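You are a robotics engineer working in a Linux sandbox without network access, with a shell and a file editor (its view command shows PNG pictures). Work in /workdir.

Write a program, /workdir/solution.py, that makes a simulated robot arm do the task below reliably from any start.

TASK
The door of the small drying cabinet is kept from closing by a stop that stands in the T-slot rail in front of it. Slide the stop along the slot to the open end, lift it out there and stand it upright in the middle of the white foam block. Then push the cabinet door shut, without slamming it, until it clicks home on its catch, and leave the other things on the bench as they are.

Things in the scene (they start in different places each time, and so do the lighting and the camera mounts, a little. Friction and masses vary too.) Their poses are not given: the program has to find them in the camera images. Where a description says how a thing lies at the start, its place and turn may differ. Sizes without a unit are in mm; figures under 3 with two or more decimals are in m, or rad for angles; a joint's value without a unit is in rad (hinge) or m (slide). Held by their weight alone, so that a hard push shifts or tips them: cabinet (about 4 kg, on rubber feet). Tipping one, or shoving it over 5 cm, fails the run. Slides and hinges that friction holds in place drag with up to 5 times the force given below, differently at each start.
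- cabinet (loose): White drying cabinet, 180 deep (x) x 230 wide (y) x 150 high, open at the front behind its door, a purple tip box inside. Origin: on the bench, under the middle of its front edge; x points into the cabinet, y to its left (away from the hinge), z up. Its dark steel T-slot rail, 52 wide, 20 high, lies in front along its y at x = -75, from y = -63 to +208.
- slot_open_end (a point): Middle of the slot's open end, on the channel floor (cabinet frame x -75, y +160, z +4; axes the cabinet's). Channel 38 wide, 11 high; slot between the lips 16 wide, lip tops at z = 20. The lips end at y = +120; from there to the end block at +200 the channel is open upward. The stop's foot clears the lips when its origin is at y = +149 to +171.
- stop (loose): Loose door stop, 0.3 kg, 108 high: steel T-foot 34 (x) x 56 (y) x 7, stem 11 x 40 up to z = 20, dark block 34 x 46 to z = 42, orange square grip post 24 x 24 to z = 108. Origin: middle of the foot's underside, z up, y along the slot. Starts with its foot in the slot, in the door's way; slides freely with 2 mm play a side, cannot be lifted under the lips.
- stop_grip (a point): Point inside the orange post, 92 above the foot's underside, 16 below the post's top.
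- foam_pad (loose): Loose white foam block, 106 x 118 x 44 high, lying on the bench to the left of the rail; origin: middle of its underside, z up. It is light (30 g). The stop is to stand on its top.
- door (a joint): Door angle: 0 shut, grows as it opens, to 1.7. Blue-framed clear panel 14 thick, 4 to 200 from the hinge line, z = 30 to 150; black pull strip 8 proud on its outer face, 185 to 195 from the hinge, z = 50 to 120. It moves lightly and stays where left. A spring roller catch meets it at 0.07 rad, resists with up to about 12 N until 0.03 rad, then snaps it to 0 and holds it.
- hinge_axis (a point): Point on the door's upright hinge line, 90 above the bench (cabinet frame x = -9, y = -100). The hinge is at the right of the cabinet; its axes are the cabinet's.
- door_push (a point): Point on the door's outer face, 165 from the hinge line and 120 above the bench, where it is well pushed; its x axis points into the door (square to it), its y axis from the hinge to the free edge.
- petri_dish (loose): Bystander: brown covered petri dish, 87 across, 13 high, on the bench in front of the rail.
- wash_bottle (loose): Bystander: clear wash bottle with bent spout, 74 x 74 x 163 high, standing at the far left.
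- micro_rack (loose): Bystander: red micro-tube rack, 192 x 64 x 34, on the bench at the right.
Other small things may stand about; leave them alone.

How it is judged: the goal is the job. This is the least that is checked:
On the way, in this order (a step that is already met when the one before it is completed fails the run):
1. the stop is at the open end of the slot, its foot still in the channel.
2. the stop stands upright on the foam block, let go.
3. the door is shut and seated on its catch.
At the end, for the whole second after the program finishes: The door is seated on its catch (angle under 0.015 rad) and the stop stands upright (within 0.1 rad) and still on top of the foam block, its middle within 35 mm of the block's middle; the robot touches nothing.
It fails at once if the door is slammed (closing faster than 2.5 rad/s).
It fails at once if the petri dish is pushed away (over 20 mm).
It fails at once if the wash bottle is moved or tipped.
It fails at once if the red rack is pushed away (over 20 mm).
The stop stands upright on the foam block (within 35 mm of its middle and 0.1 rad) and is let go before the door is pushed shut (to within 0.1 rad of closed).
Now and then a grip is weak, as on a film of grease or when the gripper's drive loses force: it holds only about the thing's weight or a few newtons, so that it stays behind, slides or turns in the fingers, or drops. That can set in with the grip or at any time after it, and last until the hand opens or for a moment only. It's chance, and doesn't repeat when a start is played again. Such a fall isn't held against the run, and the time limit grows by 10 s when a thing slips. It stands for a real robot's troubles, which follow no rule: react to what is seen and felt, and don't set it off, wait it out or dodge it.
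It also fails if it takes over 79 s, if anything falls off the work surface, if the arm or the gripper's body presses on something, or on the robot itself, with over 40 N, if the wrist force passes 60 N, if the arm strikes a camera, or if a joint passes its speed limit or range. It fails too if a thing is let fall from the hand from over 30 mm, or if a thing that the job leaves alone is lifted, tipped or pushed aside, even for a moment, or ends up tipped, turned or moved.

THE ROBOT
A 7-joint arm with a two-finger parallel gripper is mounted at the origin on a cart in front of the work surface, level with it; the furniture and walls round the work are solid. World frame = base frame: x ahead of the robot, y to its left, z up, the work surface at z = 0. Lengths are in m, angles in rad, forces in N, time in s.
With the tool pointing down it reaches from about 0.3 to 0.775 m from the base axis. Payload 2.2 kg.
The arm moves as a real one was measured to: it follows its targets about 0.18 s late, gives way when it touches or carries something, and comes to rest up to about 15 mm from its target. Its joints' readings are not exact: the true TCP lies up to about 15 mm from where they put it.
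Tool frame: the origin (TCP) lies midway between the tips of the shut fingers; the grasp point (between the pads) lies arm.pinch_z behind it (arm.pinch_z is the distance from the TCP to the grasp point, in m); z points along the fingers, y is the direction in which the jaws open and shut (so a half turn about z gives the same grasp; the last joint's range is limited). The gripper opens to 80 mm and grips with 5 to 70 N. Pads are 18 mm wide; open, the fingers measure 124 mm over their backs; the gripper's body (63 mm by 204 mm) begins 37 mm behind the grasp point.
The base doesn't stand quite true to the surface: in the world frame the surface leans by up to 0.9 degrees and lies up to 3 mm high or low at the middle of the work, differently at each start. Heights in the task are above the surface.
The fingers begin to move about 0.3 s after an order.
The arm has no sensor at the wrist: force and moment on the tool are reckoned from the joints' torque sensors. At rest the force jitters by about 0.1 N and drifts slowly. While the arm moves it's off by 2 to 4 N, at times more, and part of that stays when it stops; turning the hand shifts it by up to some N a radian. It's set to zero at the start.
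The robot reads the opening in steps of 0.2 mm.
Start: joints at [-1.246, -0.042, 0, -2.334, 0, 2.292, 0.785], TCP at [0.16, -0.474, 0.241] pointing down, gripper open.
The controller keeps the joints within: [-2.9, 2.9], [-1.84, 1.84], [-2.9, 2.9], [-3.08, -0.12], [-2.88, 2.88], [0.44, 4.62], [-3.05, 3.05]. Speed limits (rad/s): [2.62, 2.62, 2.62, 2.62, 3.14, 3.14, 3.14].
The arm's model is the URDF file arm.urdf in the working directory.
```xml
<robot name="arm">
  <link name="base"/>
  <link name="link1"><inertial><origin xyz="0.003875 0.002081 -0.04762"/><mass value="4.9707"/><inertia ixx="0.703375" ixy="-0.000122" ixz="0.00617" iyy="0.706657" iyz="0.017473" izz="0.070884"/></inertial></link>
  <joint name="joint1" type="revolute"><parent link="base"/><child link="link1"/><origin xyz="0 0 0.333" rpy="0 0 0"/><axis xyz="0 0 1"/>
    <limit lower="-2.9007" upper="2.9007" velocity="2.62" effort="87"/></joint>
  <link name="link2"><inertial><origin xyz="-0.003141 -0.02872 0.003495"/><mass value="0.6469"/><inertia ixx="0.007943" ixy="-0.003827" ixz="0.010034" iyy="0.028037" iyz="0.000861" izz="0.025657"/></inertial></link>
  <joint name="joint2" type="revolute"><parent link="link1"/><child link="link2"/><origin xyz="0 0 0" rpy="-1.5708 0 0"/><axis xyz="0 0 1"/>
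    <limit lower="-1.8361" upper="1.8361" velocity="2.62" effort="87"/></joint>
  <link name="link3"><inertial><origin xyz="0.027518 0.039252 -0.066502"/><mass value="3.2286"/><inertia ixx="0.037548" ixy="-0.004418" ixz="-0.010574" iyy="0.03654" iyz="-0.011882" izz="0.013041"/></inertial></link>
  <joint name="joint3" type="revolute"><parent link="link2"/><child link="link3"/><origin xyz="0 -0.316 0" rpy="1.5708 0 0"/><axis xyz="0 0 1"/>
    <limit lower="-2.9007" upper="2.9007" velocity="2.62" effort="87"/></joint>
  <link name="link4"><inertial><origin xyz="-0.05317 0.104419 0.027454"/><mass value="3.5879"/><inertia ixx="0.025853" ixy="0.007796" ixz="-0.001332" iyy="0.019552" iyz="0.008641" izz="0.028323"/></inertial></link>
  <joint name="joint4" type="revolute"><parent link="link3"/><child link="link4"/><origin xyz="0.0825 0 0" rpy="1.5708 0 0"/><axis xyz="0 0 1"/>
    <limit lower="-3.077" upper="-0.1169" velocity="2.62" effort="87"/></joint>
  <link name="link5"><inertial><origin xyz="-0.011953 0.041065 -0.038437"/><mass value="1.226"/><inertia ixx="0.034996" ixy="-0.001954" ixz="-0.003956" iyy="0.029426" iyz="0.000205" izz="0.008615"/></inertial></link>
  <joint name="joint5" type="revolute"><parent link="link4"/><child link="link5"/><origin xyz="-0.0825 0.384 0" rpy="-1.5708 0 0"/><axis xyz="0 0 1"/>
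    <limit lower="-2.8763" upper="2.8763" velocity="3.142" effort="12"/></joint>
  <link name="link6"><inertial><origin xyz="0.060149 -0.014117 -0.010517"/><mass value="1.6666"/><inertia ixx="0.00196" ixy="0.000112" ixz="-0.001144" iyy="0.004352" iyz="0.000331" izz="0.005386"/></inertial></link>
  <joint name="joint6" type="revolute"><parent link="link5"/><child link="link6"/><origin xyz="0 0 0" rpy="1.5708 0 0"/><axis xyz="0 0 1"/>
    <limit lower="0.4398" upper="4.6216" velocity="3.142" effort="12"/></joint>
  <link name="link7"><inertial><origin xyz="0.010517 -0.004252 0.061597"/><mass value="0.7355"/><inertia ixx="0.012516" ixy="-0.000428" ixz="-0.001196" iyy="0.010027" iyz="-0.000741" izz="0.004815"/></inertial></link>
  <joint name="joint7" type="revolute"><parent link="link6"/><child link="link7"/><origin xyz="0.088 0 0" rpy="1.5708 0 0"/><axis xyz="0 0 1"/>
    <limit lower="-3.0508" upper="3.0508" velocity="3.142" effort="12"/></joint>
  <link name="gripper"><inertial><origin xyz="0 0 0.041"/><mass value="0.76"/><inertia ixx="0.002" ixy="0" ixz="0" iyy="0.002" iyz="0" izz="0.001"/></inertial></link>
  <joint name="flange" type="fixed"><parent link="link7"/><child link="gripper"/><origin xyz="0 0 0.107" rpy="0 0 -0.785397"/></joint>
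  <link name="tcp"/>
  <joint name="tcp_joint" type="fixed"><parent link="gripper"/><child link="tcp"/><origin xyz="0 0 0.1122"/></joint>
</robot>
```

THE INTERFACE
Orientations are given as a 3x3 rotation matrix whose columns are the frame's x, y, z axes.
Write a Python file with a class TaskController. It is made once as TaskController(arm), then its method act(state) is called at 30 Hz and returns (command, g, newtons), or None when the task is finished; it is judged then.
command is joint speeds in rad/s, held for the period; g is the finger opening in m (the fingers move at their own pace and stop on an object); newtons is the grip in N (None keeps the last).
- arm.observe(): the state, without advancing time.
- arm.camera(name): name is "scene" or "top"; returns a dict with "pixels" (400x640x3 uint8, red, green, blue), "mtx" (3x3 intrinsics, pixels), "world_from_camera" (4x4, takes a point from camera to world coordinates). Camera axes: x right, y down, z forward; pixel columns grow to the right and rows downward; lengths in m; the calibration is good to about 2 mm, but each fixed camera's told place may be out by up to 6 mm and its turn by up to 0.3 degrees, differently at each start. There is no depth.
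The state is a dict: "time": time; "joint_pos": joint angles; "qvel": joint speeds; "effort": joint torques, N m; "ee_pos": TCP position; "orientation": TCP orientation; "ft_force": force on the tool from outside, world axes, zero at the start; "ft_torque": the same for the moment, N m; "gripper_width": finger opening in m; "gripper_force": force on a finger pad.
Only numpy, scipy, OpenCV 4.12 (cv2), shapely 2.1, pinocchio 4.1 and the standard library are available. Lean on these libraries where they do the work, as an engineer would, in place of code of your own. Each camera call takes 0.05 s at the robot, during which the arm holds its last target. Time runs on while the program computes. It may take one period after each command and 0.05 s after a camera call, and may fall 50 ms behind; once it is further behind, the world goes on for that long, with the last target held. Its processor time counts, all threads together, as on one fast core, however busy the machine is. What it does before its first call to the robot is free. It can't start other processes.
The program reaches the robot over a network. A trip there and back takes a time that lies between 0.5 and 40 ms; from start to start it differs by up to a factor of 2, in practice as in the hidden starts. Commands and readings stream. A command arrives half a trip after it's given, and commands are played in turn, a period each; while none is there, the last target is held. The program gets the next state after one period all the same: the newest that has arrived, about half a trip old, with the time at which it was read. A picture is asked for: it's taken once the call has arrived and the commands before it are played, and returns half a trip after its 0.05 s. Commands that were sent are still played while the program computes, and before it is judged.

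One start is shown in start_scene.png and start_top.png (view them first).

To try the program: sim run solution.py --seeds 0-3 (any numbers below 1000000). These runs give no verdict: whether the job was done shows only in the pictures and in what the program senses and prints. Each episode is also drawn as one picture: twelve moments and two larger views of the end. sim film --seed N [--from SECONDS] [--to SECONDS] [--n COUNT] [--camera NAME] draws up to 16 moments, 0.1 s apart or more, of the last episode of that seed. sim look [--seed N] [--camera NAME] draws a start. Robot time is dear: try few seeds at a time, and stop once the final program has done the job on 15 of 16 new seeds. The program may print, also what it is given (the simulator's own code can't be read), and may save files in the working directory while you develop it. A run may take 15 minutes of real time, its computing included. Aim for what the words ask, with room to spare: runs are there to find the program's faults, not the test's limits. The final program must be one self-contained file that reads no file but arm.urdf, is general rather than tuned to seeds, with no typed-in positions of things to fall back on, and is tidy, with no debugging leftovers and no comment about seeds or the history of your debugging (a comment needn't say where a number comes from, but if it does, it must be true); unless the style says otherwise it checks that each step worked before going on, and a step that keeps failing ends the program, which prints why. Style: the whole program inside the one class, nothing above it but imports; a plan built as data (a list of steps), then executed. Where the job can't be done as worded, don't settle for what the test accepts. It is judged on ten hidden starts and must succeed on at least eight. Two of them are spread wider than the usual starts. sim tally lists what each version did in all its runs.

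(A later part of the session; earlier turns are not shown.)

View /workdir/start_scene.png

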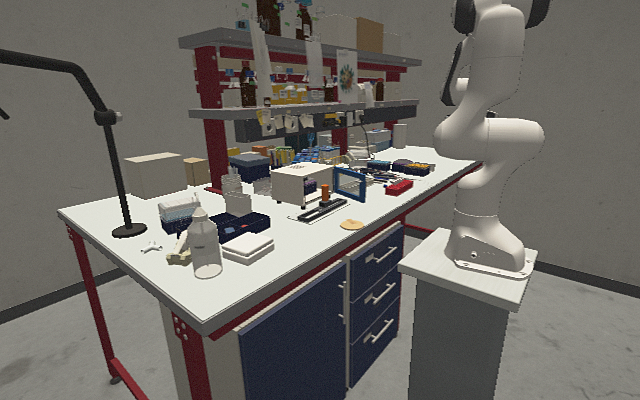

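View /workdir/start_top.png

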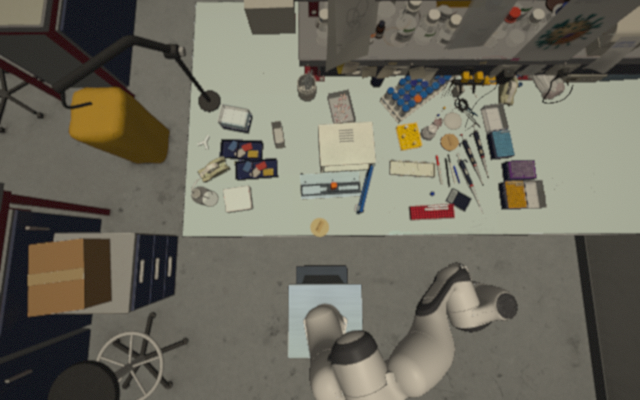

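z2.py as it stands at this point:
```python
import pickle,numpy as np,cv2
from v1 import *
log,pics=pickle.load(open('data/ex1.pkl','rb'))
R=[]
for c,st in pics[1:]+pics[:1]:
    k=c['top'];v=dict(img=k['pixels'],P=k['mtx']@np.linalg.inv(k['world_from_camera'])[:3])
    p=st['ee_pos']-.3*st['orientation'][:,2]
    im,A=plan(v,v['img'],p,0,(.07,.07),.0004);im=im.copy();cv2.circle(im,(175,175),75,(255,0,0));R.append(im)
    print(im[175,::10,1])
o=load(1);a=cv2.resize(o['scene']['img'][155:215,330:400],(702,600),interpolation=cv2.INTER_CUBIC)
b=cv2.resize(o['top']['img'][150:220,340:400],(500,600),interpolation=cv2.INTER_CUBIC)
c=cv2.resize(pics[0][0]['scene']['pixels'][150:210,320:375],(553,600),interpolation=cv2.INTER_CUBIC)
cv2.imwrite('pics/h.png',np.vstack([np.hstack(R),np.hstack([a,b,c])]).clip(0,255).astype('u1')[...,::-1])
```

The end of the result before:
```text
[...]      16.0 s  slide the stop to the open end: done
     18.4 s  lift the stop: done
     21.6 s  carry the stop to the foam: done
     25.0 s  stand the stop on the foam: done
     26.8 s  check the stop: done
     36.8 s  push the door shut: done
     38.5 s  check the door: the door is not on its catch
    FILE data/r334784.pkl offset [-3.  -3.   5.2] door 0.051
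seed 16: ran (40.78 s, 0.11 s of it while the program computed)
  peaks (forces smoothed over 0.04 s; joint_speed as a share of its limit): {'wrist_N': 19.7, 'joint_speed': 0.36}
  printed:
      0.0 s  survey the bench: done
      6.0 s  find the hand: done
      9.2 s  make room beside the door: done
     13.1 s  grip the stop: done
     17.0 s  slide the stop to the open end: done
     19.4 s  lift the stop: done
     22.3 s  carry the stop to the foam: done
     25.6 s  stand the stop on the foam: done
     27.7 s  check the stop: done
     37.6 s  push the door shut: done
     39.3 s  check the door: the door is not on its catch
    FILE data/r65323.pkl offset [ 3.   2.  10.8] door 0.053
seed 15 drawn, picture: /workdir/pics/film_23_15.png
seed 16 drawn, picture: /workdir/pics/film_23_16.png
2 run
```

View /workdir/pics/film_23_16.png

```bash
cd /workdir; cat > lg.py <<'E'
import pickle,sys,numpy as np,pinocchio as pin
np.set_printoptions(precision=1,suppress=True,linewidth=200,floatmode='fixed')
d=pickle.load(open(f'data/run{sys.argv[1]}.pkl','rb'));a,b,n=float(sys.argv[2]),float(sys.argv[3]),int(sys.argv[4]);C=d['cab']
for st,ref,tcp,trim,q in [l for l in d['log'] if a<=l[0]['time']<=b][::n]:
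    print('%.2f'%st['time'],C.actInv(tcp)*1000,'err',C.rotation.T@(tcp-ref)*1000,'F',C.rotation.T@st['ft_force'],'ax',C.rotation.T@st['orientation'][:,2]*100,'w %.1f %.0f'%(st['gripper_width']*1000,st['gripper_force']),(trim*1000).astype(int))
E
cat > pv.py <<'E'
import pickle,sys,numpy as np,cv2
R=[]
for s in sys.argv[1:]:
    d=pickle.load(open(f'data/run{s}.pkl','rb'));T=[]
    for i,(n,c,st,off,sh) in enumerate(d['pics'][3:]):
        P=c['mtx']@np.linalg.inv(c['world_from_camera'])[:3];p=st['ee_pos']-off
        if p[2]>.2 and np.hypot(*p[:2])<.4: p=d['foam']+[0,0,.05] if i<len(d['pics'])-6 else d['cab'].act(np.array([0,0,.1]))
        h=P@np.r_[p,1];u,v=(h[:2]/h[2]).astype(int)
        im=cv2.resize(c['pixels'][v-36:v+36,u-36:u+36,::-1],None,fx=4,fy=4,interpolation=cv2.INTER_CUBIC)
        cv2.putText(im,'%s %.1f'%(s,st['time']),(3,14),0,.5,(0,255,0));T.append(im)
    R+=T
R+=[R[0]*0]*(-len(R)%6)
cv2.imwrite('pics/h.png',np.vstack([np.hstack(R[i:i+6]) for i in range(0,len(R),6)]))
E
python3 lg.py 16 2 28 7; python3 lg.py 16 28 38 4; python3 pv.py 15 16
```

View /workdir/pics/h.png

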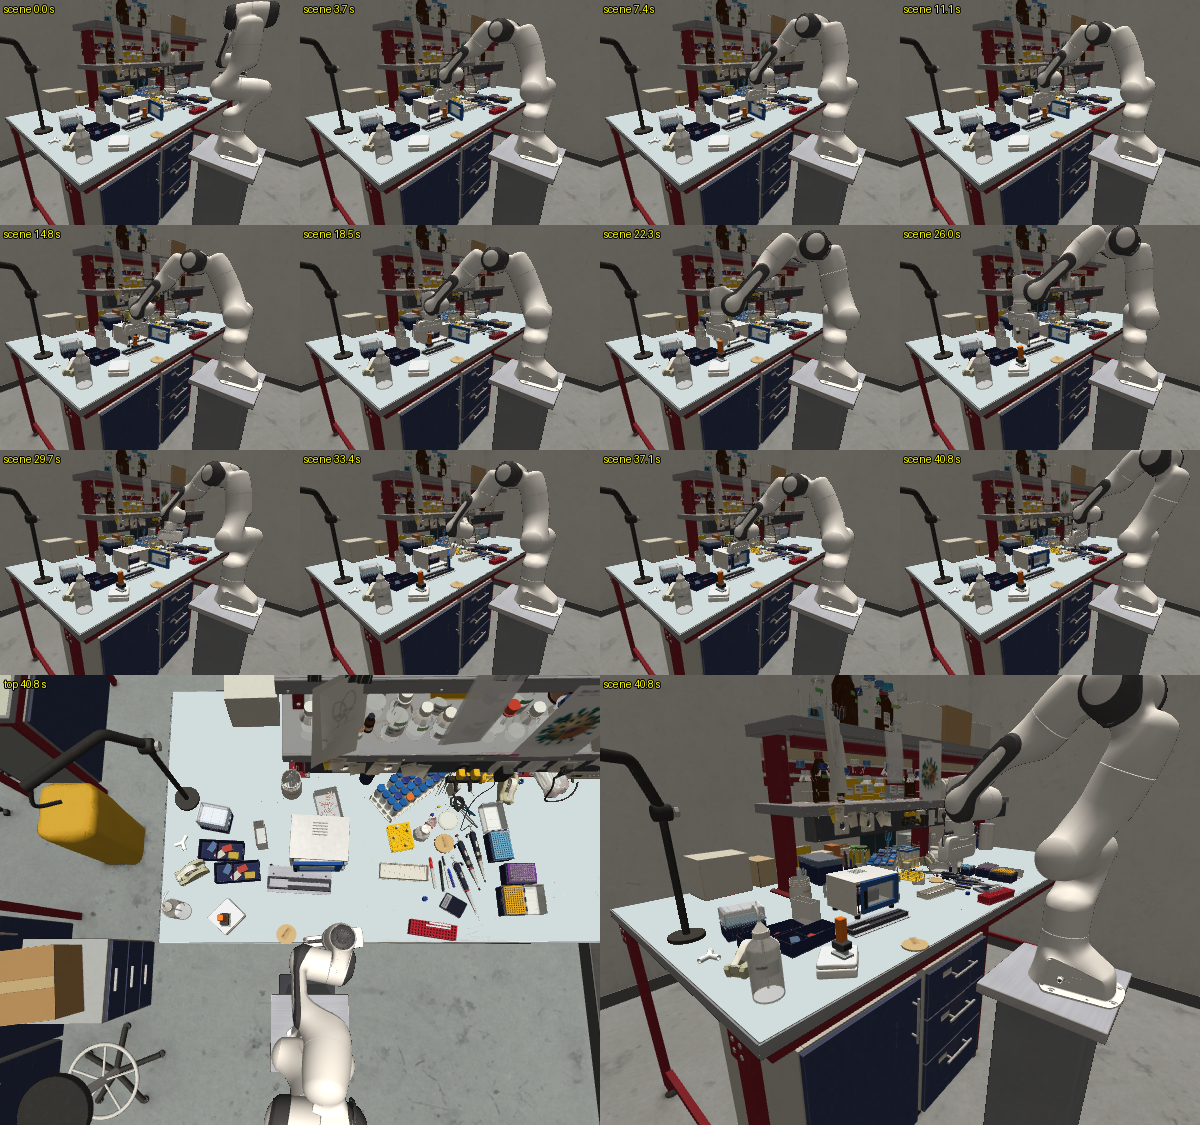

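```text
2.02 [-161.3  -65.6  206.6] err [-36.6 -23.8  10.6] F [1.1 0.3 0.4] ax [   1.9   -0.1 -100.0] w 0.5 0 [  2  -7  -2   0   4  -7 -14]
2.26 [-109.0   -3.1  196.5] err [-23.4  -6.0   5.2] F [ 2.3  1.5 -0.4] ax [   0.8    0.5 -100.0] w 0.5 0 [  0  -2  -1   3   0 -16 -19]
2.49 [-81.4  21.8 187.0] err [-6.4  6.8 -3.0] F [ 1.2  2.4 -0.2] ax [  -0.8    0.6 -100.0] w 0.5 0 [ -8   5  -1  13  -5 -20 -19]
2.73 [-75.4  14.0 184.9] err [-0.6 -1.2  3.3] F [ 2.4  0.8 -0.6] ax [  -1.0    0.2 -100.0] w 0.5 0 [-12   0   0  12  -8 -19 -16]
2.96 [-75.5  10.2 171.4] err [-0.6 -5.0 22.3] F [2.5 2.4 1.3] ax [  -0.5    0.0 -100.0] w 0.5 0 [ -8   3   0   8  -9 -12 -12]
3.19 [-77.5  11.1 136.7] err [ -2.6  -4.1 -10.3] F [ 1.2 -0.3 -1.3] ax [  -1.4    0.0 -100.0] w 0.5 0 [ -5   4   1   8 -10  -6  -7]
3.42 [-75.5  13.5 140.3] err [-0.6 -1.6 -6.7] F [1.0 1.5 0.0] ax [  -0.6    0.0 -100.0] w 0.5 0 [ -3  -5   2   8 -11  -9  -3]
3.66 [-77.8  10.3 148.4] err [ 1.8 -0.6  1.4] F [ 1.8  1.1 -0.1] ax [   0.7    0.1 -100.0] w 0.5 0 [ -2  -8   2   7 -11 -12   1]
3.94 [-77.8  10.6 148.7] err [-0.8 -2.7  9.1] F [1.9 0.3 0.7] ax [   0.8    0.1 -100.0] w 0.5 0 [ -2  -6   3   7 -12 -15   6]
4.17 [-78.7  15.5 139.0] err [-3.8  0.3  5.0] F [1.6 0.1 0.1] ax [  -0.5    0.1 -100.0] w 0.5 0 [ -2   2   3  12 -13 -11  11]
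4.41 [-76.8  16.9 131.8] err [-1.9  1.8 -2.2] F [ 1.1  0.5 -0.3] ax [  -0.9    0.1 -100.0] w 0.5 0 [ -3   3   3  14 -15  -6  13]
4.64 [-75.5  17.0 132.3] err [-0.6  1.8 -1.6] F [ 0.6  0.0 -0.0] ax [  -0.3    0.2 -100.0] w 0.5 0 [ -5   2   3  13 -17  -5  14]
4.88 [-75.1  16.6 132.5] err [-0.2  1.4  0.3] F [ 0.7  0.1 -0.5] ax [  -0.2    0.1 -100.0] w 0.5 0 [ -7   0   4  13 -18  -4  16]
5.11 [-74.1  15.6 132.6] err [0.8 0.5 4.8] F [ 0.8  0.2 -0.1] ax [   0.2    0.1 -100.0] w 0.5 0 [ -7   1   4  12 -19  -3  17]
5.34 [-73.8  15.5 127.4] err [1.1 0.3 5.4] F [1.6 1.0 1.1] ax [   0.3    0.1 -100.0] w 0.5 0 [ -8   3   4  11 -20  -1  18]
5.58 [-73.1  15.4 112.4] err [ 0.8 -0.0 -1.6] F [0.9 1.0 4.7] ax [   0.6    0.0 -100.0] w 0.5 2 [ -4   3   3  13 -16  -6  13]
5.81 [-72.3  15.4 115.7] err [  2.4   0.2 -12.4] F [ 1.5  0.7 -0.8] ax [   0.9    0.0 -100.0] w 0.5 0 [ -4   0   3  13 -15 -11  12]
6.04 [-72.7  15.1 131.2] err [4.4 1.7 1.1] F [ 1.9  1.7 -0.2] ax [   1.0   -0.1 -100.0] w 0.5 0 [ -4  -6   3  11 -14 -18  11]
6.28 [-81.2   7.5 132.2] err [30.6 21.9 -0.2] F [2.8 3.3 0.7] ax [   0.3   -0.2 -100.0] w 0.5 0 [ -6  -8   3   9 -12 -15   7]
6.51 [-114.6  -29.4  132.4] err [ 6.1 -7.9 -0.6] F [ 1.8 -0.8  0.1] ax [   0.1   -0.3 -100.0] w 0.5 0 [ -8 -21   3  -4  -8  -4   0]
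6.74 [-119.4  -27.4  140.0] err [ 2.2 -3.6  7.0] F [ 1.5  0.3 -0.1] ax [   1.1   -0.4 -100.0] w 0.5 0 [  0 -19   3  -7  -5   0   1]
6.97 [-122.5  -23.6  136.6] err [2.3 8.5 3.6] F [1.9 1.2 1.2] ax [   0.7   -0.4 -100.0] w 0.5 0 [  0 -13   2  -8  -1   1   0]
7.21 [-126.9  -35.1  132.5] err [ 2.7  9.6 -0.5] F [ 1.5  0.9 -0.3] ax [   0.4   -0.4 -100.0] w 0.5 0 [ -4 -11   1  -7   3   1  -7]
7.44 [-131.9  -52.0  132.0] err [ 2.7  5.8 -1.0] F [2.1 2.8 0.2] ax [   0.1   -0.3 -100.0] w 0.5 0 [ -5 -14   1  -9   7   1 -11]
7.67 [-136.6  -66.0  132.7] err [ 3.0  4.6 -0.3] F [ 1.4  1.1 -0.1] ax [   0.4   -0.1 -100.0] w 0.5 0 [ -4 -16   0 -10  10   0 -13]
7.91 [-141.9  -77.3  133.3] err [1.3 2.5 0.3] F [ 3.3  1.9 -0.2] ax [   0.3   -0.1 -100.0] w 0.5 0 [ -2 -16  -1 -11  11   0 -14]
8.14 [-144.3  -83.0  133.3] err [ 0.0 -0.1  0.3] F [ 2.3  1.5 -0.4] ax [   0.2   -0.1 -100.0] w 0.5 0 [  0 -16  -2 -11  13   1 -14]
8.38 [-144.3  -83.1  133.3] err [-1.1 -1.8  0.3] F [ 1.9  1.8 -0.3] ax [   0.2   -0.1 -100.0] w 0.5 0 [  0 -16  -3 -12  14   2 -15]
8.61 [-142.5  -77.4  133.9] err [-16.9 -21.0   1.1] F [0.1 0.0 0.1] ax [   0.4   -0.1 -100.0] w 0.5 0 [  2 -13  -3 -10  15   1 -13]
8.84 [-119.2  -35.6  137.4] err [-25.5 -24.2   5.2] F [ 0.9 -0.0 -0.1] ax [   1.2   -0.0 -100.0] w 0.5 0 [ 5 -5 -3 -5 15 -4 -8]
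9.07 [-89.7  16.7 133.7] err [-13.7   3.2   1.6] F [ 2.5  2.5 -0.4] ax [   0.2    0.2 -100.0] w 0.5 0 [  2   6  -3   3  13 -11  -5]
9.36 [-77.3  20.2 124.4] err [-2.4  4.7 -7.3] F [2.2 1.6 0.6] ax [  -0.8    0.3 -100.0] w 0.5 0 [ -7   7  -2  12  10 -14  -8]
9.59 [-76.5  12.3 124.7] err [-1.6 -8.8 -3.3] F [ 0.6  1.0 -0.0] ax [  -0.7    0.3 -100.0] w 0.5 0 [ -6   1  -1  11   7 -14 -10]
9.82 [-76.5  20.1 124.7] err [-1.6 -2.5 -2.3] F [1.0 0.8 0.5] ax [  -0.6    0.3 -100.0] w 19.5 0 [ -1  -1   0  11   4 -11  -6]
10.06 [-75.8  22.7 125.1] err [-0.9  0.1 -1.9] F [1.2 0.7 0.8] ax [  -0.3    0.3 -100.0] w 42.7 0 [-2 -3  0 10  0 -8 -2]
10.29 [-75.4  22.8 126.2] err [-0.5  0.2 -0.9] F [1.2 0.7 0.1] ax [  -0.1    0.3 -100.0] w 66.1 0 [-3 -5  1 10 -2 -7  2]
10.53 [-75.0  22.8 126.8] err [-0.1  0.2  0.5] F [ 1.3  1.4 -0.3] ax [   0.1    0.3 -100.0] w 79.8 0 [-3 -5  2  9 -5 -6  6]
10.76 [-74.0  22.8 127.1] err [0.9 0.2 6.7] F [1.7 1.3 0.2] ax [   0.5    0.3 -100.0] w 80.1 0 [-4 -4  3  8 -8 -4 10]
10.99 [-73.3  22.8 120.9] err [ 1.6  0.2 12.4] F [0.6 1.9 1.1] ax [   0.8    0.3 -100.0] w 80.1 0 [ -5   0   4   7 -12   0  12]
11.22 [-73.6  22.8 102.7] err [1.3 0.1 7.4] F [2.3 1.3 0.5] ax [   0.5    0.1 -100.0] w 80.1 0 [ -6   3   5   5 -14   2  14]
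11.46 [-74.6  22.8  86.2] err [ 0.3  0.2 -0.5] F [ 1.2  1.6 -0.3] ax [   0.2    0.1 -100.0] w 80.1 0 [ -7   0   6   3 -16   1  16]
11.69 [-75.1  22.8  81.6] err [-0.2  0.2 -2.6] F [1.2 1.2 0.1] ax [   0.0    0.1 -100.0] w 80.1 0 [ -8  -3   7   2 -17   0  17]
11.93 [-75.0  22.8  82.0] err [-0.1  0.2 -2.2] F [ 1.4  1.5 -0.2] ax [   0.1    0.1 -100.0] w 80.1 0 [ -9  -7   7   1 -19  -1  19]
12.16 [-74.4  22.8  83.4] err [ 0.5  0.2 -0.8] F [0.9 1.7 0.3] ax [   0.3    0.1 -100.0] w 80.1 0 [-10  -9   8   0 -20  -2  20]
12.39 [-74.2  22.8  83.8] err [ 0.7  0.2 -0.4] F [0.5 1.8 0.5] ax [   0.4    0.0 -100.0] w 73.8 0 [-11 -10   9  -1 -21  -2  22]
12.62 [-74.2  22.8  83.8] err [ 0.7  0.2 -0.4] F [0.5 1.9 0.4] ax [   0.4    0.0 -100.0] w 51.0 0 [-12 -11  10  -2 -22  -3  23]
12.86 [-74.2  22.2  83.9] err [ 0.7 -0.4 -0.3] F [ 0.9  1.3 -0.1] ax [   0.4   -0.0 -100.0] w 27.6 0 [-13 -12  11  -3 -22  -3  23]
13.14 [-74.1  22.0  84.0] err [ 0.8 -0.6 -0.2] F [ 1.2  1.8 -0.7] ax [   0.4   -0.0 -100.0] w 23.5 60 [-13 -13  12  -4 -22  -4  24]
13.38 [-74.1  22.2  84.0] err [ 0.8 -3.3 -0.2] F [ 1.4  1.6 -0.9] ax [   0.4   -0.0 -100.0] w 23.5 60 [-13 -13  12  -4 -22  -4  24]
13.61 [-74.4  27.2  84.0] err [ 0.5 -8.7 -0.2] F [ 2.0  0.2 -1.4] ax [   0.4    0.1 -100.0] w 23.5 60 [-13 -13  12  -4 -22  -4  24]
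13.84 [-75.4  42.5  84.0] err [-0.4 -9.1 -0.2] F [ 0.9  0.2 -2.8] ax [   0.4    0.2 -100.0] w 23.5 60 [-13 -13  12  -4 -22  -4  24]
14.07 [-76.0  59.9  84.7] err [-1.1 -8.0  0.5] F [ 3.2 -0.5 -2.5] ax [   0.6    0.1 -100.0] w 23.5 60 [-13 -13  12  -4 -22  -4  24]
14.31 [-76.1  75.4  85.3] err [-1.1 -8.7  1.1] F [ 3.0  0.3 -2.6] ax [   0.9    0.1 -100.0] w 23.5 60 [-13 -13  12  -4 -22  -4  24]
14.54 [-76.0  91.7  84.6] err [-1.0 -8.8  0.4] F [ 2.4  0.6 -3.1] ax [   1.1    0.2 -100.0] w 23.5 60 [-13 -13  12  -4 -22  -4  24]
14.78 [-76.0 108.1  84.1] err [-1.0 -8.6 -0.1] F [ 2.6 -0.4 -2.9] ax [   1.2    0.2 -100.0] w 23.5 60 [-13 -13  12  -4 -22  -4  24]
15.01 [-75.9 124.1  84.1] err [-0.9 -8.8 -0.1] F [ 3.6  1.0 -3.0] ax [   1.2    0.2 -100.0] w 23.5 60 [-13 -13  12  -4 -22  -4  24]
15.24 [-75.8 140.1  84.2] err [-0.7 -8.2 -0.0] F [ 3.1  0.4 -3.1] ax [   1.2    0.2 -100.0] w 23.5 60 [-13 -13  12  -4 -22  -4  24]
15.47 [-75.7 154.0  84.1] err [-0.7 -3.7 -0.1] F [ 1.9 -0.0 -3.1] ax [   1.3    0.3 -100.0] w 23.5 60 [-13 -13  12  -4 -22  -4  24]
15.71 [-75.8 158.8  84.0] err [-0.8 -0.8 -0.2] F [ 3.0  0.5 -1.9] ax [   1.4    0.3 -100.0] w 23.5 60 [-13 -13  12  -4 -22  -4  24]
15.94 [-75.8 158.8  84.0] err [-0.8 -0.8 -0.2] F [ 2.9  0.6 -1.9] ax [   1.4    0.3 -100.0] w 23.5 60 [-13 -13  12  -4 -22  -4  24]
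16.23 [-75.8 158.9  84.0] err [-0.8 -1.0 -0.2] F [ 3.0  0.5 -1.9] ax [   1.4    0.3 -100.0] w 23.5 60 [-13 -13  12  -4 -22  -4  24]
16.46 [-75.8 158.9  84.1] err [-0.7 -4.2 -0.1] F [ 3.0  0.3 -2.3] ax [   1.4    0.3 -100.0] w 23.5 60 [-13 -13  12  -4 -22  -4  24]
16.69 [-76.0 160.9  84.3] err [-0.9 -3.1  0.1] F [ 3.4  0.4 -2.4] ax [   1.4    0.3 -100.0] w 23.5 60 [-13 -13  12  -4 -22  -4  24]
16.93 [-76.0 160.9  84.3] err [-0.9 -3.0  0.1] F [ 3.3  0.2 -2.2] ax [   1.4    0.3 -100.0] w 23.5 60 [-13 -13  12  -4 -22  -4  24]
17.22 [-76.0 160.9  84.3] err [-0.9 -3.0 -0.7] F [ 3.2  0.3 -2.3] ax [   1.4    0.3 -100.0] w 23.5 60 [-13 -13  12  -4 -22  -4  24]
17.45 [-75.8 161.0  84.6] err [-0.7 -3.0 -6.8] F [ 2.9  0.5 -2.6] ax [   1.4    0.3 -100.0] w 23.5 60 [-13 -13  12  -4 -22  -4  24]
17.68 [-75.4 160.9  90.5] err [ -0.4  -3.0 -12.0] F [ 2.8  1.1 -3.4] ax [   1.1    0.2 -100.0] w 23.5 60 [-13 -13  12  -4 -22  -4  24]
17.92 [-75.8 160.9 103.5] err [-0.8 -3.1 -7.9] F [ 1.6  0.5 -3.1] ax [   0.8   -0.0 -100.0] w 23.5 60 [-13 -13  12  -4 -22  -4  24]
18.15 [-76.2 161.1 111.2] err [-1.1 -2.9 -3.0] F [ 1.2  1.4 -1.5] ax [   0.7   -0.1 -100.0] w 23.5 60 [-13 -13  12  -4 -22  -4  24]
18.38 [-76.1 161.1 111.5] err [ -1.1  -2.9 -10.5] F [ 1.4  1.2 -2.5] ax [   0.7   -0.1 -100.0] w 23.5 60 [ -9 -13   9   0 -19  -9  21]
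18.62 [-74.5 162.3 127.9] err [  0.5  -1.7 -24.4] F [ 1.5  0.8 -2.7] ax [  -0.1   -0.5 -100.0] w 23.5 60 [ -4 -19   6   3 -14 -16  17]
18.85 [-72.3 164.1 164.3] err [ 2.7  0.1 10.1] F [ 1.6  0.7 -1.9] ax [   1.3   -0.4 -100.0] w 23.5 60 [ -1 -23   2   0  -7 -16  13]
19.08 [-76.2 163.6 160.6] err [-1.1 -0.4  6.4] F [ 1.0  1.3 -2.5] ax [   0.4   -0.6 -100.0] w 23.5 60 [  1 -14   0  -2   0  -8   8]
19.32 [-77.9 163.3 152.5] err [-2.8 -0.7 -1.7] F [ 0.8  1.6 -2.5] ax [  -0.6   -0.7 -100.0] w 23.5 60 [  3 -11  -3   0   5  -2   2]
19.55 [-76.9 163.4 151.9] err [-0.9 -1.6 -2.3] F [ 1.5  1.3 -2.1] ax [  -0.2   -0.4 -100.0] w 23.5 60 [  5 -12  -6   0  10   0  -1]
19.78 [-76.9 168.0 152.2] err [ 9.0 -9.0 -1.9] F [ 2.6 -0.1 -1.8] ax [   0.4   -0.1 -100.0] w 23.5 60 [  8 -14  -8   0  12   0  -5]
20.02 [-90.5 189.6 151.0] err [ 18.3 -14.9  -2.7] F [ 3.2  1.2 -2.7] ax [   0.6    0.1 -100.0] w 23.5 60 [ 10 -22  -8  -6  14   0  -7]
20.25 [-120.0  226.4  152.4] err [ 16.4 -11.4  -1.0] F [ 1.9  1.3 -2.7] ax [   0.6    0.1 -100.0] w 23.5 60 [ 10 -30  -7 -14  14   0  -8]
20.48 [-152.1  260.7  154.8] err [ 12.1 -10.3   1.7] F [ 1.8  2.3 -2.8] ax [   0.6    0.1 -100.0] w 23.5 60 [  7 -33  -4 -18  15   0 -10]
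20.72 [-181.8  291.3  154.6] err [ 10.1 -13.1   1.9] F [ 0.9  2.8 -2.4] ax [   0.4    0.1 -100.0] w 23.5 60 [  4 -31  -2 -17  15  -1 -12]
20.95 [-210.4  323.6  152.9] err [  7.7 -12.2   0.5] F [ 0.7  2.9 -3.0] ax [   0.0   -0.0 -100.0] w 23.5 60 [  3 -27   0 -13  14  -2 -13]
21.18 [-233.4  352.6  152.2] err [ 0.6 -2.3 -0.1] F [-0.8  3.4 -1.9] ax [  -0.2   -0.1 -100.0] w 23.5 60 [  0 -26   0 -11  14  -1 -16]
21.42 [-240.8  361.8  152.2] err [-3.3  2.6 -0.0] F [-0.3  2.9 -2.9] ax [  -0.2   -0.1 -100.0] w 23.5 60 [ -6 -25   0 -10  13   0 -19]
21.65 [-237.6  357.9  152.2] err [-0.1 -1.3 -0.0] F [-0.2  3.5 -2.3] ax [  -0.2   -0.1 -100.0] w 23.5 60 [ -8 -24   1  -9  11   0 -18]
21.93 [-234.8  359.0  152.2] err [ 1.6 -1.4 -0.0] F [-0.4  4.2 -2.8] ax [  -0.2   -0.0 -100.0] w 23.5 60 [ -7 -23   1  -8  10   1 -16]
22.17 [-235.1  358.7  151.9] err [ 2.3 -0.4 -0.3] F [-0.9  4.3 -2.5] ax [   0.1    0.2 -100.0] w 23.5 60 [ -5 -24   2  -9   9   0 -14]
22.40 [-235.8  358.4  152.0] err [ 1.6 -0.8 -0.0] F [-0.8  3.8 -2.9] ax [   0.1    0.2 -100.0] w 23.5 60 [ -4 -25   3 -10   8   0 -13]
22.63 [-236.3  358.9  152.0] err [ 1.1 -0.3  2.0] F [-0.9  3.7 -3.2] ax [   0.0    0.2 -100.0] w 23.5 60 [ -3 -26   3 -11   7   0 -11]
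22.87 [-237.8  358.3  150.0] err [-0.3 -0.9  4.9] F [-0.4  4.2 -3.5] ax [  -0.0    0.2 -100.0] w 23.5 60 [ -2 -24   2 -11   6   0 -10]
23.10 [-238.4  358.3  145.2] err [-1.0 -0.8  5.8] F [-0.3  4.0 -1.8] ax [  -0.1    0.2 -100.0] w 23.5 60 [ -1 -18   2  -8   4   2  -8]
23.33 [-238.2  358.8  136.8] err [-0.8 -0.3  3.2] F [ 1.2  3.4 -2.7] ax [  -0.2    0.2 -100.0] w 23.5 60 [  0 -15   2  -6   2   4  -6]
23.57 [-238.0  359.2  129.4] err [-0.5  0.1  1.7] F [ 0.9  2.7 -2.2] ax [  -0.3    0.3 -100.0] w 23.5 60 [  0 -14   1  -5   0   3  -3]
23.80 [-237.8  359.5  124.2] err [-0.3  0.4  2.2] F [ 0.4  3.4 -1.4] ax [  -0.3    0.4 -100.0] w 23.5 60 [  0 -15   1  -4  -4   2   0]
24.03 [-237.6  360.1  122.3] err [0.1 0.4 0.2] F [ 0.9  3.8 -1.2] ax [  -0.1    0.5 -100.0] w 23.5 60 [ -5 -25   2  -9   9   0 -14]
24.27 [-237.6  360.1  122.4] err [0.1 0.4 0.2] F [ 0.5  3.5 -1.4] ax [  -0.1    0.5 -100.0] w 23.5 60 [ -5 -25   2  -9   9   0 -14]
24.50 [-237.4  360.2  122.9] err [0.2 0.5 0.8] F [0.3 3.5 0.2] ax [  -0.0    0.6 -100.0] w 29.8 0 [ -5 -24   2  -9   9  -1 -14]
24.73 [-236.9  360.6  124.8] err [0.8 0.9 2.6] F [-0.2  3.7  0.1] ax [   0.2    0.8 -100.0] w 52.6 0 [ -6 -22   2  -9   9  -2 -14]
24.97 [-236.9  360.6  124.8] err [ 0.8  0.9 -3.6] F [-0.4  3.9  0.1] ax [   0.2    0.8 -100.0] w 75.8 0 [ -6 -20   2  -9   9  -3 -14]
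25.20 [-237.1  360.2  139.1] err [  0.6   0.5 -34.6] F [ 0.2  3.1 -1.2] ax [  -0.0    0.5 -100.0] w 79.9 0 [ -6 -22   2  -8  10  -6 -14]
25.43 [-236.4  360.6  200.3] err [ 1.3  0.9 -8.3] F [-0.5  4.1  1.4] ax [   0.1    0.8 -100.0] w 80.1 0 [ -6 -27   2  -9  11 -10 -15]
25.67 [-237.8  359.1  228.8] err [ 0.1  0.7 18.8] F [-0.1  4.0  0.9] ax [   1.2    1.4 -100.0] w 80.1 0 [ -6 -14   2  -9  11  -2 -16]
25.90 [-241.1  352.1  211.1] err [ 0.4 16.7  1.1] F [-0.6  4.1  0.4] ax [  -0.3    0.3 -100.0] w 80.1 0 [ -7  -5   2  -9  11   4 -17]
26.13 [-240.5  315.1  200.0] err [ 10.5  40.3 -10.0] F [ 0.6  5.6 -0.9] ax [  -1.1   -0.0 -100.0] w 80.1 0 [ -9  -8   2 -11  11   4 -18]
26.37 [-246.6  236.3  201.9] err [16.7 39.5 -8.1] F [-0.1  4.6 -0.6] ax [  -1.5   -0.0 -100.0] w 80.1 0 [ -9 -12   1 -13  11   5 -18]
26.60 [-262.4  150.6  205.5] err [13.3 32.5 -4.5] F [0.2 3.3 0.7] ax [  -1.2    0.0 -100.0] w 80.1 0 [ -8 -17   2 -17  10   8 -17]
26.83 [-280.8   72.0  206.2] err [ 7.2 32.3 -3.8] F [0.9 4.2 0.2] ax [  -1.0   -0.1 -100.0] w 80.1 0 [ -8 -23   3 -21  11   8 -17]
27.07 [-296.9   -4.5  207.6] err [ 1.3 20.7 -2.4] F [0.3 2.9 0.6] ax [  -0.3    0.0 -100.0] w 80.1 0 [ -8 -26   3 -20  12   7 -16]
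27.30 [-306.3  -53.4  209.6] err [-3.6  0.2 -0.4] F [-0.3  2.6  0.0] ax [   0.3    0.0 -100.0] w 80.1 0 [ -2 -19   4 -12  12   4 -11]
27.53 [-307.0  -58.8  209.6] err [-4.0 -2.8 -0.4] F [0.1 3.6 0.3] ax [   0.3   -0.0 -100.0] w 80.1 0 [  5 -12   4  -4  11   2  -3]
27.87 [-305.2  -53.0  210.5] err [-2.5  3.3  0.6] F [0.6 3.7 0.4] ax [   0.6   -0.1 -100.0] w 80.1 0 [ 4 -5  4  2 10  0  1]
28.00 [-304.6  -52.9  210.9] err [-5.9  5.9  1.6] F [ 0.1  2.8 -0.1] ax [   0.7    0.0 -100.0] w 80.1 0 [ 2 -1  3  5 10 -1  2]
28.13 [-301.3  -53.6  211.5] err [-13.8  12.5   3.7] F [-1.2  4.4 -0.3] ax [   0.8    0.8 -100.0] w 78.8 0 [ 0  2  3  8 10 -3  1]
28.27 [-291.5  -60.2  211.9] err [-23.4  18.4   6.9] F [-1.5  5.5  0.8] ax [   1.1    2.9 -100.0] w 67.5 0 [-3  4  2 11 10 -4  0]
28.40 [-273.2  -74.2  211.4] err [-30.3  20.7  10.0] F [-1.2  4.4  0.7] ax [  1.4   6.4 -99.8] w 54.3 0 [-6  5  1 12 10 -6 -1]
28.53 [-248.7  -93.0  208.7] err [-32.6  19.2  11.1] F [-0.6  3.8  1.3] ax [  0.7  11.0 -99.4] w 41.0 0 [-7  6  0 13  9 -9 -2]
28.67 [-221.7 -113.4  203.6] err [-29.7  14.3   9.4] F [-0.9  3.9  1.9] ax [ -0.8  15.9 -98.7] w 27.6 0 [ -6   8  -1  14   8 -11  -3]
28.80 [-196.6 -131.8  196.7] err [-22.0   7.1   5.0] F [-0.2  3.6  0.3] ax [ -2.5  20.2 -97.9] w 14.3 0 [ -5  11  -1  16   6 -14  -4]
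28.93 [-177.4 -144.4  189.6] err [-12.0   0.5  -0.8] F [0.6 3.6 0.8] ax [ -4.2  23.2 -97.2] w 2.2 0 [ -2  14  -1  19   4 -16  -4]
29.07 [-165.7 -149.7  184.3] err [-3.0 -3.0 -5.8] F [-0.4  3.4  0.7] ax [ -5.4  24.6 -96.8] w 0.5 0 [  1  12  -1  20   3 -17  -3]
29.20 [-160.9 -149.5  182.8] err [ 1.7 -2.9 -7.1] F [-0.1  3.9  1.0] ax [ -5.8  24.8 -96.7] w 0.5 0 [  3   5  -1  16   3 -15  -2]
29.33 [-159.6 -147.0  185.0] err [ 3.0 -0.3 -3.7] F [-0.8  4.8 -0.1] ax [ -5.6  24.7 -96.8] w 0.5 0 [  3  -2  -1  11   3 -14  -2]
29.47 [-158.8 -145.9  187.5] err [3.8 0.7 3.0] F [-0.8  3.8  1.2] ax [ -5.3  24.5 -96.8] w 0.5 0 [  2  -6  -1   6   3 -12  -2]
29.60 [-160.1 -145.6  186.2] err [2.5 1.0 9.9] F [-0.6  3.5  1.5] ax [ -5.4  24.5 -96.8] w 0.5 0 [ 1 -8 -1  0  3 -8 -3]
29.73 [-162.7 -145.5  180.0] err [-0.1  1.2 15.2] F [-0.3  3.5  1.5] ax [ -5.2  24.3 -96.9] w 0.5 0 [ 1 -7 -1 -2  5 -4 -5]
29.87 [-164.9 -145.6  168.0] err [-2.3  1.1 16.3] F [-1.3  4.1  1.8] ax [ -5.0  24.3 -96.9] w 0.5 0 [ 0 -3 -1 -1  6  0 -6]
30.00 [-166.0 -146.2  152.1] err [-3.4  0.5 13.0] F [-0.1  3.7  0.6] ax [ -5.0  24.3 -96.9] w 0.5 0 [ 1  0 -1  0  7  1 -7]
30.13 [-165.6 -146.8  136.3] err [-3.0 -0.2  7.2] F [-1.6  2.7  1.5] ax [ -5.2  24.4 -96.8] w 0.5 0 [ 1  2 -1  3  7  2 -8]
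30.27 [-165.2 -146.8  123.6] err [-2.6 -0.1  0.6] F [-0.4  2.9  0.6] ax [ -5.4  24.4 -96.8] w 0.5 0 [ 2  2 -1  5  7  2 -7]
30.40 [-164.9 -146.5  116.6] err [-2.3  0.2 -3.8] F [-0.9  3.4  1.1] ax [ -5.5  24.3 -96.9] w 0.5 0 [ 2  0 -1  6  8  0 -7]
30.53 [-164.5 -146.6  115.9] err [-1.9  0.1 -4.1] F [-1.5  4.1  1.3] ax [ -5.4  24.2 -96.9] w 0.5 0 [ 2 -2 -1  7  8  0 -7]
30.67 [-162.6 -147.2  117.5] err [ 0.1 -0.8 -2.5] F [0.0 3.4 0.8] ax [ -5.0  24.1 -96.9] w 0.5 0 [ 1 -4  0  7  9 -1 -8]
30.80 [-161.7 -147.2  119.0] err [ 1.5 -2.6 -1.0] F [-0.1  3.2  0.6] ax [ -4.7  24.1 -96.9] w 0.5 0 [ 1 -6  0  6 10 -2 -8]
30.93 [-160.3 -145.4  120.6] err [ 4.1 -5.0  0.6] F [-0.5  2.1  1.7] ax [ -4.1  24.5 -96.9] w 0.5 0 [ 2 -7  0  4 10 -2 -6]
31.07 [-159.5 -140.9  120.9] err [ 6.5 -7.5  0.9] F [0.5 3.4 1.3] ax [ -3.3  24.8 -96.8] w 0.5 0 [  2 -10   0   0   9   0  -4]
31.20 [-160.7 -133.1  120.2] err [ 7.0 -8.5  0.2] F [-1.0  3.1  0.9] ax [ -2.2  24.9 -96.8] w 0.5 0 [  2 -14   0  -4   8   1  -1]
31.33 [-162.8 -122.8  119.7] err [ 6.0 -7.8 -0.3] F [-0.6  2.7  0.9] ax [ -0.8  24.9 -96.8] w 0.5 1 [  2 -18   0  -9   7   2   0]
31.47 [-164.7 -112.7  120.1] err [ 4.8 -7.2  0.1] F [1.2 3.5 1.3] ax [  0.9  24.7 -96.9] w 0.5 0 [  2 -21   0 -12   7   2   2]
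31.60 [-166.7 -102.9  120.8] err [ 2.9 -6.9  0.8] F [0.3 2.9 1.3] ax [  2.4  24.5 -96.9] w 0.5 0 [  1 -22   0 -15   7   2   3]
31.73 [-168.1  -93.4  121.3] err [ 0.9 -7.0  1.3] F [0.9 3.1 0.8] ax [  3.8  24.3 -96.9] w 0.5 0 [  0 -22   1 -15   6   2   4]
31.87 [-168.7  -84.2  121.5] err [-0.8 -7.3  1.5] F [1.3 2.6 1.3] ax [  5.2  24.1 -96.9] w 0.5 0 [  0 -21   1 -15   6   1   5]
32.00 [-168.3  -74.8  121.3] err [-2.0 -7.4  1.3] F [0.4 2.1 1.1] ax [  6.6  23.8 -96.9] w 0.5 0 [  0 -20   2 -14   6   1   6]
32.13 [-166.8  -65.4  120.8] err [-2.7 -7.2  0.8] F [-0.2  2.3  1.3] ax [  7.9  23.4 -96.9] w 0.5 0 [  0 -18   2 -12   6   0   6]
32.27 [-164.6  -55.9  120.0] err [-3.2 -6.8 -0.0] F [0.8 3.1 1.5] ax [  9.1  22.9 -96.9] w 0.5 0 [  0 -17   2 -11   6   0   7]
32.40 [-161.7  -46.6  119.8] err [-3.6 -6.5 -0.2] F [0.3 1.8 1.5] ax [ 10.3  22.4 -96.9] w 0.5 0 [ -1 -16   3 -10   6   0   8]
32.53 [-158.4  -37.5  120.3] err [-4.2 -6.2  0.3] F [1.1 2.8 0.4] ax [ 11.6  21.8 -96.9] w 0.5 0 [ -1 -15   3  -9   7   0   8]
32.67 [-154.6  -28.6  121.7] err [-4.7 -5.8  1.7] F [1.8 1.9 0.4] ax [ 12.8  21.2 -96.9] w 0.5 0 [ -1 -14   3  -8   7   1   8]
32.80 [-150.5  -19.9  122.8] err [-5.4 -5.4  2.8] F [0.4 1.7 1.3] ax [ 14.1  20.5 -96.9] w 0.5 0 [ -1 -11   3  -7   8   3   9]
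32.93 [-146.4  -11.6  122.9] err [-6.6 -5.1  2.9] F [0.5 1.4 0.8] ax [ 15.6  19.7 -96.8] w 0.5 0 [-1 -7  4 -4  7  4  9]
33.07 [-142.4   -3.5  122.4] err [-8.4 -4.5  2.4] F [1.3 0.7 1.0] ax [ 16.9  18.9 -96.7] w 0.5 0 [-2 -3  4  0  3  4  9]
33.20 [-137.1    4.2  121.9] err [-9.4 -4.1  1.9] F [0.1 2.1 1.1] ax [ 17.9  17.9 -96.7] w 0.5 0 [-3  1  4  4 -1  3 10]
33.33 [-130.6   11.7  121.4] err [-9.4 -3.6  1.4] F [1.0 2.2 0.8] ax [ 18.7  16.7 -96.8] w 0.5 0 [-3  5  3  9 -4  3 11]
33.47 [-123.0   18.6  120.7] err [-8.9 -3.1  0.7] F [0.2 1.0 0.2] ax [ 19.5  15.5 -96.8] w 0.5 0 [-4  8  3 13 -7  2 11]
33.60 [-114.9   24.8  120.0] err [-8.3 -2.9 -0.0] F [1.2 2.2 1.5] ax [ 20.3  14.2 -96.9] w 0.5 0 [-4 10  2 15 -8  2 12]
33.73 [-106.7   30.6  119.4] err [-7.8 -2.7 -0.6] F [-0.1  1.5  0.4] ax [ 21.1  13.0 -96.9] w 0.5 0 [-4 11  1 17 -9  1 12]
33.87 [-98.4  36.1 119.1] err [-7.5 -2.4 -0.9] F [0.3 1.9 0.6] ax [ 21.8  11.7 -96.9] w 0.5 0 [-3 12  0 18 -9  1 12]
34.00 [-90.2  41.1 119.0] err [-7.7 -2.0 -1.0] F [-0.0  1.4  0.2] ax [ 22.3  10.4 -96.9] w 0.5 0 [-1 12 -3 19 -9  0 13]
34.13 [-81.5  45.2 119.2] err [-7.6 -2.0 -0.8] F [0.1 2.3 0.3] ax [ 22.9   9.0 -96.9] w 0.5 0 [ 0 12 -5 19 -9  0 13]
34.27 [-72.2  48.7 119.5] err [-6.9 -2.1 -0.5] F [0.8 2.1 0.5] ax [ 23.7   7.5 -96.9] w 0.5 0 [ 1 12 -7 20 -9  0 13]
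34.40 [-62.9  51.8 119.6] err [-4.9 -1.5 -0.4] F [1.1 2.2 1.5] ax [ 24.5   6.0 -96.8] w 0.5 0 [ 2 12 -8 20 -9 -1 13]
34.53 [-55.0  54.2 119.3] err [-1.9 -0.5 -0.7] F [1.0 1.9 0.9] ax [ 24.9   4.9 -96.7] w 0.5 0 [ 2 11 -9 21 -9 -5 13]
34.67 [-49.7  55.4 119.0] err [ 1.1 -0.0 -1.0] F [0.2 1.7 0.5] ax [ 24.9   4.3 -96.8] w 0.5 0 [ 2  9 -9 19 -8 -7 12]
34.80 [-47.6  55.4 118.9] err [ 2.6 -0.2 -1.1] F [0.8 1.5 0.4] ax [ 24.8   4.1 -96.8] w 0.5 0 [ 3  6 -9 16 -9 -9 11]
34.93 [-47.5  54.8 118.9] err [ 2.7 -0.7 -1.1] F [0.3 1.3 0.1] ax [ 24.8   4.1 -96.8] w 0.5 0 [  3   4  -9  14 -10 -10  10]
35.07 [-47.5  54.5 118.9] err [ 2.7 -1.0 -1.1] F [ 0.9  1.2 -0.1] ax [ 24.8   4.0 -96.8] w 0.5 0 [  4   1  -9  11 -11 -11   9]
35.20 [-47.5  54.5 118.9] err [ 2.5 -1.0 -1.1] F [0.9 1.2 0.3] ax [ 24.8   4.0 -96.8] w 0.5 0 [  4  -1  -9   9 -12 -12   9]
35.33 [-47.5  54.5 118.9] err [ 1.7 -1.0 -1.1] F [0.8 1.2 0.3] ax [ 24.8   4.0 -96.8] w 0.5 0 [  5  -3  -9   6 -13 -14   8]
35.47 [-47.9  54.5 118.6] err [-0.5 -1.0 -1.4] F [0.8 1.2 0.5] ax [ 24.6   4.0 -96.9] w 0.5 0 [  5  -5  -9   5 -14 -15   7]
35.60 [-47.9  54.6 118.9] err [-3.2 -0.9 -1.1] F [0.4 1.4 0.4] ax [ 24.2   4.0 -96.9] w 0.5 0 [  6  -5  -9   5 -14 -15   6]
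35.73 [-46.6  54.8 120.4] err [-5.1 -0.7  0.4] F [ 0.0  1.6 -0.4] ax [ 24.0   4.0 -97.0] w 0.5 0 [  6  -4  -9   7 -15 -15   6]
35.87 [-44.1  55.1 121.5] err [-5.9 -0.5  1.5] F [0.6 1.1 0.2] ax [ 24.0   4.0 -97.0] w 0.5 0 [  6  -1  -9  10 -15 -13   5]
36.00 [-40.3  55.5 121.7] err [-5.5 -0.1  1.7] F [0.9 1.4 1.3] ax [ 24.1   4.0 -97.0] w 0.5 0 [  6   1  -9  13 -15 -12   4]
36.13 [-36.1  55.9 121.5] err [-4.6  0.3  1.5] F [1.3 2.1 0.6] ax [ 24.3   4.0 -96.9] w 0.5 0 [  6   4  -9  15 -16 -11   3]
36.27 [-31.8  56.3 121.2] err [-3.6  0.8  1.2] F [0.4 1.7 1.2] ax [ 24.4   4.0 -96.9] w 0.5 0 [  5   6  -9  17 -16 -11   2]
36.40 [-27.8  56.7 120.8] err [-3.0  1.2  0.8] F [-3.2  1.3  3.9] ax [ 24.4   4.0 -96.9] w 0.5 2 [  5   7  -8  18 -16 -11   1]
36.53 [-27.6  56.7 120.9] err [-6.2  1.1  0.9] F [-3.6  1.3  2.8] ax [ 23.6   4.0 -97.1] w 0.5 3 [  4   9  -8  19 -16  -9   0]
36.67 [-27.4  56.6 120.9] err [-9.3  1.1  0.9] F [-6.8  1.5  4.3] ax [ 23.2   4.0 -97.2] w 0.5 4 [  3  13  -8  23 -16  -5  -1]
36.80 [-27.2  56.6 120.9] err [-12.4   1.0   0.9] F [-10.0   1.7   5.8] ax [ 22.9   3.9 -97.3] w 0.5 6 [  2  19  -8  31 -17  -2  -2]
36.93 [-26.9  56.6 121.0] err [-15.4   1.0   1.0] F [-14.0   1.5   7.2] ax [ 22.3   3.9 -97.4] w 0.5 8 [  1  27  -8  39 -17   1  -3]
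37.07 [-26.2  56.6 121.1] err [ 1.2  0.0 -1.7] F [-11.5   1.6   4.1] ax [ 21.9   3.9 -97.5] w 0.5 6 [  4   2  -9  12 -10 -10   9]
37.20 [-25.1  56.7 121.4] err [  9.2   0.1 -17.5] F [ 0.8  1.5 -0.6] ax [ 22.0   3.9 -97.5] w 0.5 0 [  4   1  -9  10 -10 -10  10]
37.33 [-26.8  56.4 130.1] err [ 19.4  -0.2 -36.5] F [ 2.7  1.0 -1.9] ax [ 22.1   3.9 -97.4] w 0.5 0 [  4   0  -9   5 -11 -12  10]
37.47 [-35.0  56.1 157.2] err [ 19.9  -0.4 -29.8] F [ 3.1  1.7 -1.0] ax [ 21.9   3.9 -97.5] w 0.5 0 [  5  -4  -9  -1 -12 -15  12]
37.60 [-47.4  56.2 188.4] err [ 9.3 -0.3 -2.6] F [1.4 1.4 2.6] ax [ 21.7   4.0 -97.5] w 0.5 0 [  5 -12  -9 -10 -13 -13  13]
37.73 [-56.9  55.9 200.6] err [ 1.0 -0.1  9.5] F [1.5 0.4 2.4] ax [ 21.9   4.0 -97.5] w 0.5 0 [  6 -11  -9 -16 -13  -6  13]
37.87 [-63.4  55.2 194.3] err [2.3 2.9 2.5] F [1.7 0.6 0.7] ax [ 20.8   3.9 -97.7] w 0.5 0 [  6  -6  -9 -15 -14   0  13]
38.00 [-70.7  53.0 185.9] err [14.1  9.3 -7.3] F [2.6 0.9 0.1] ax [ 19.7   3.7 -98.0] w 0.5 0 [  5  -6  -8 -14 -15   2  12]
```

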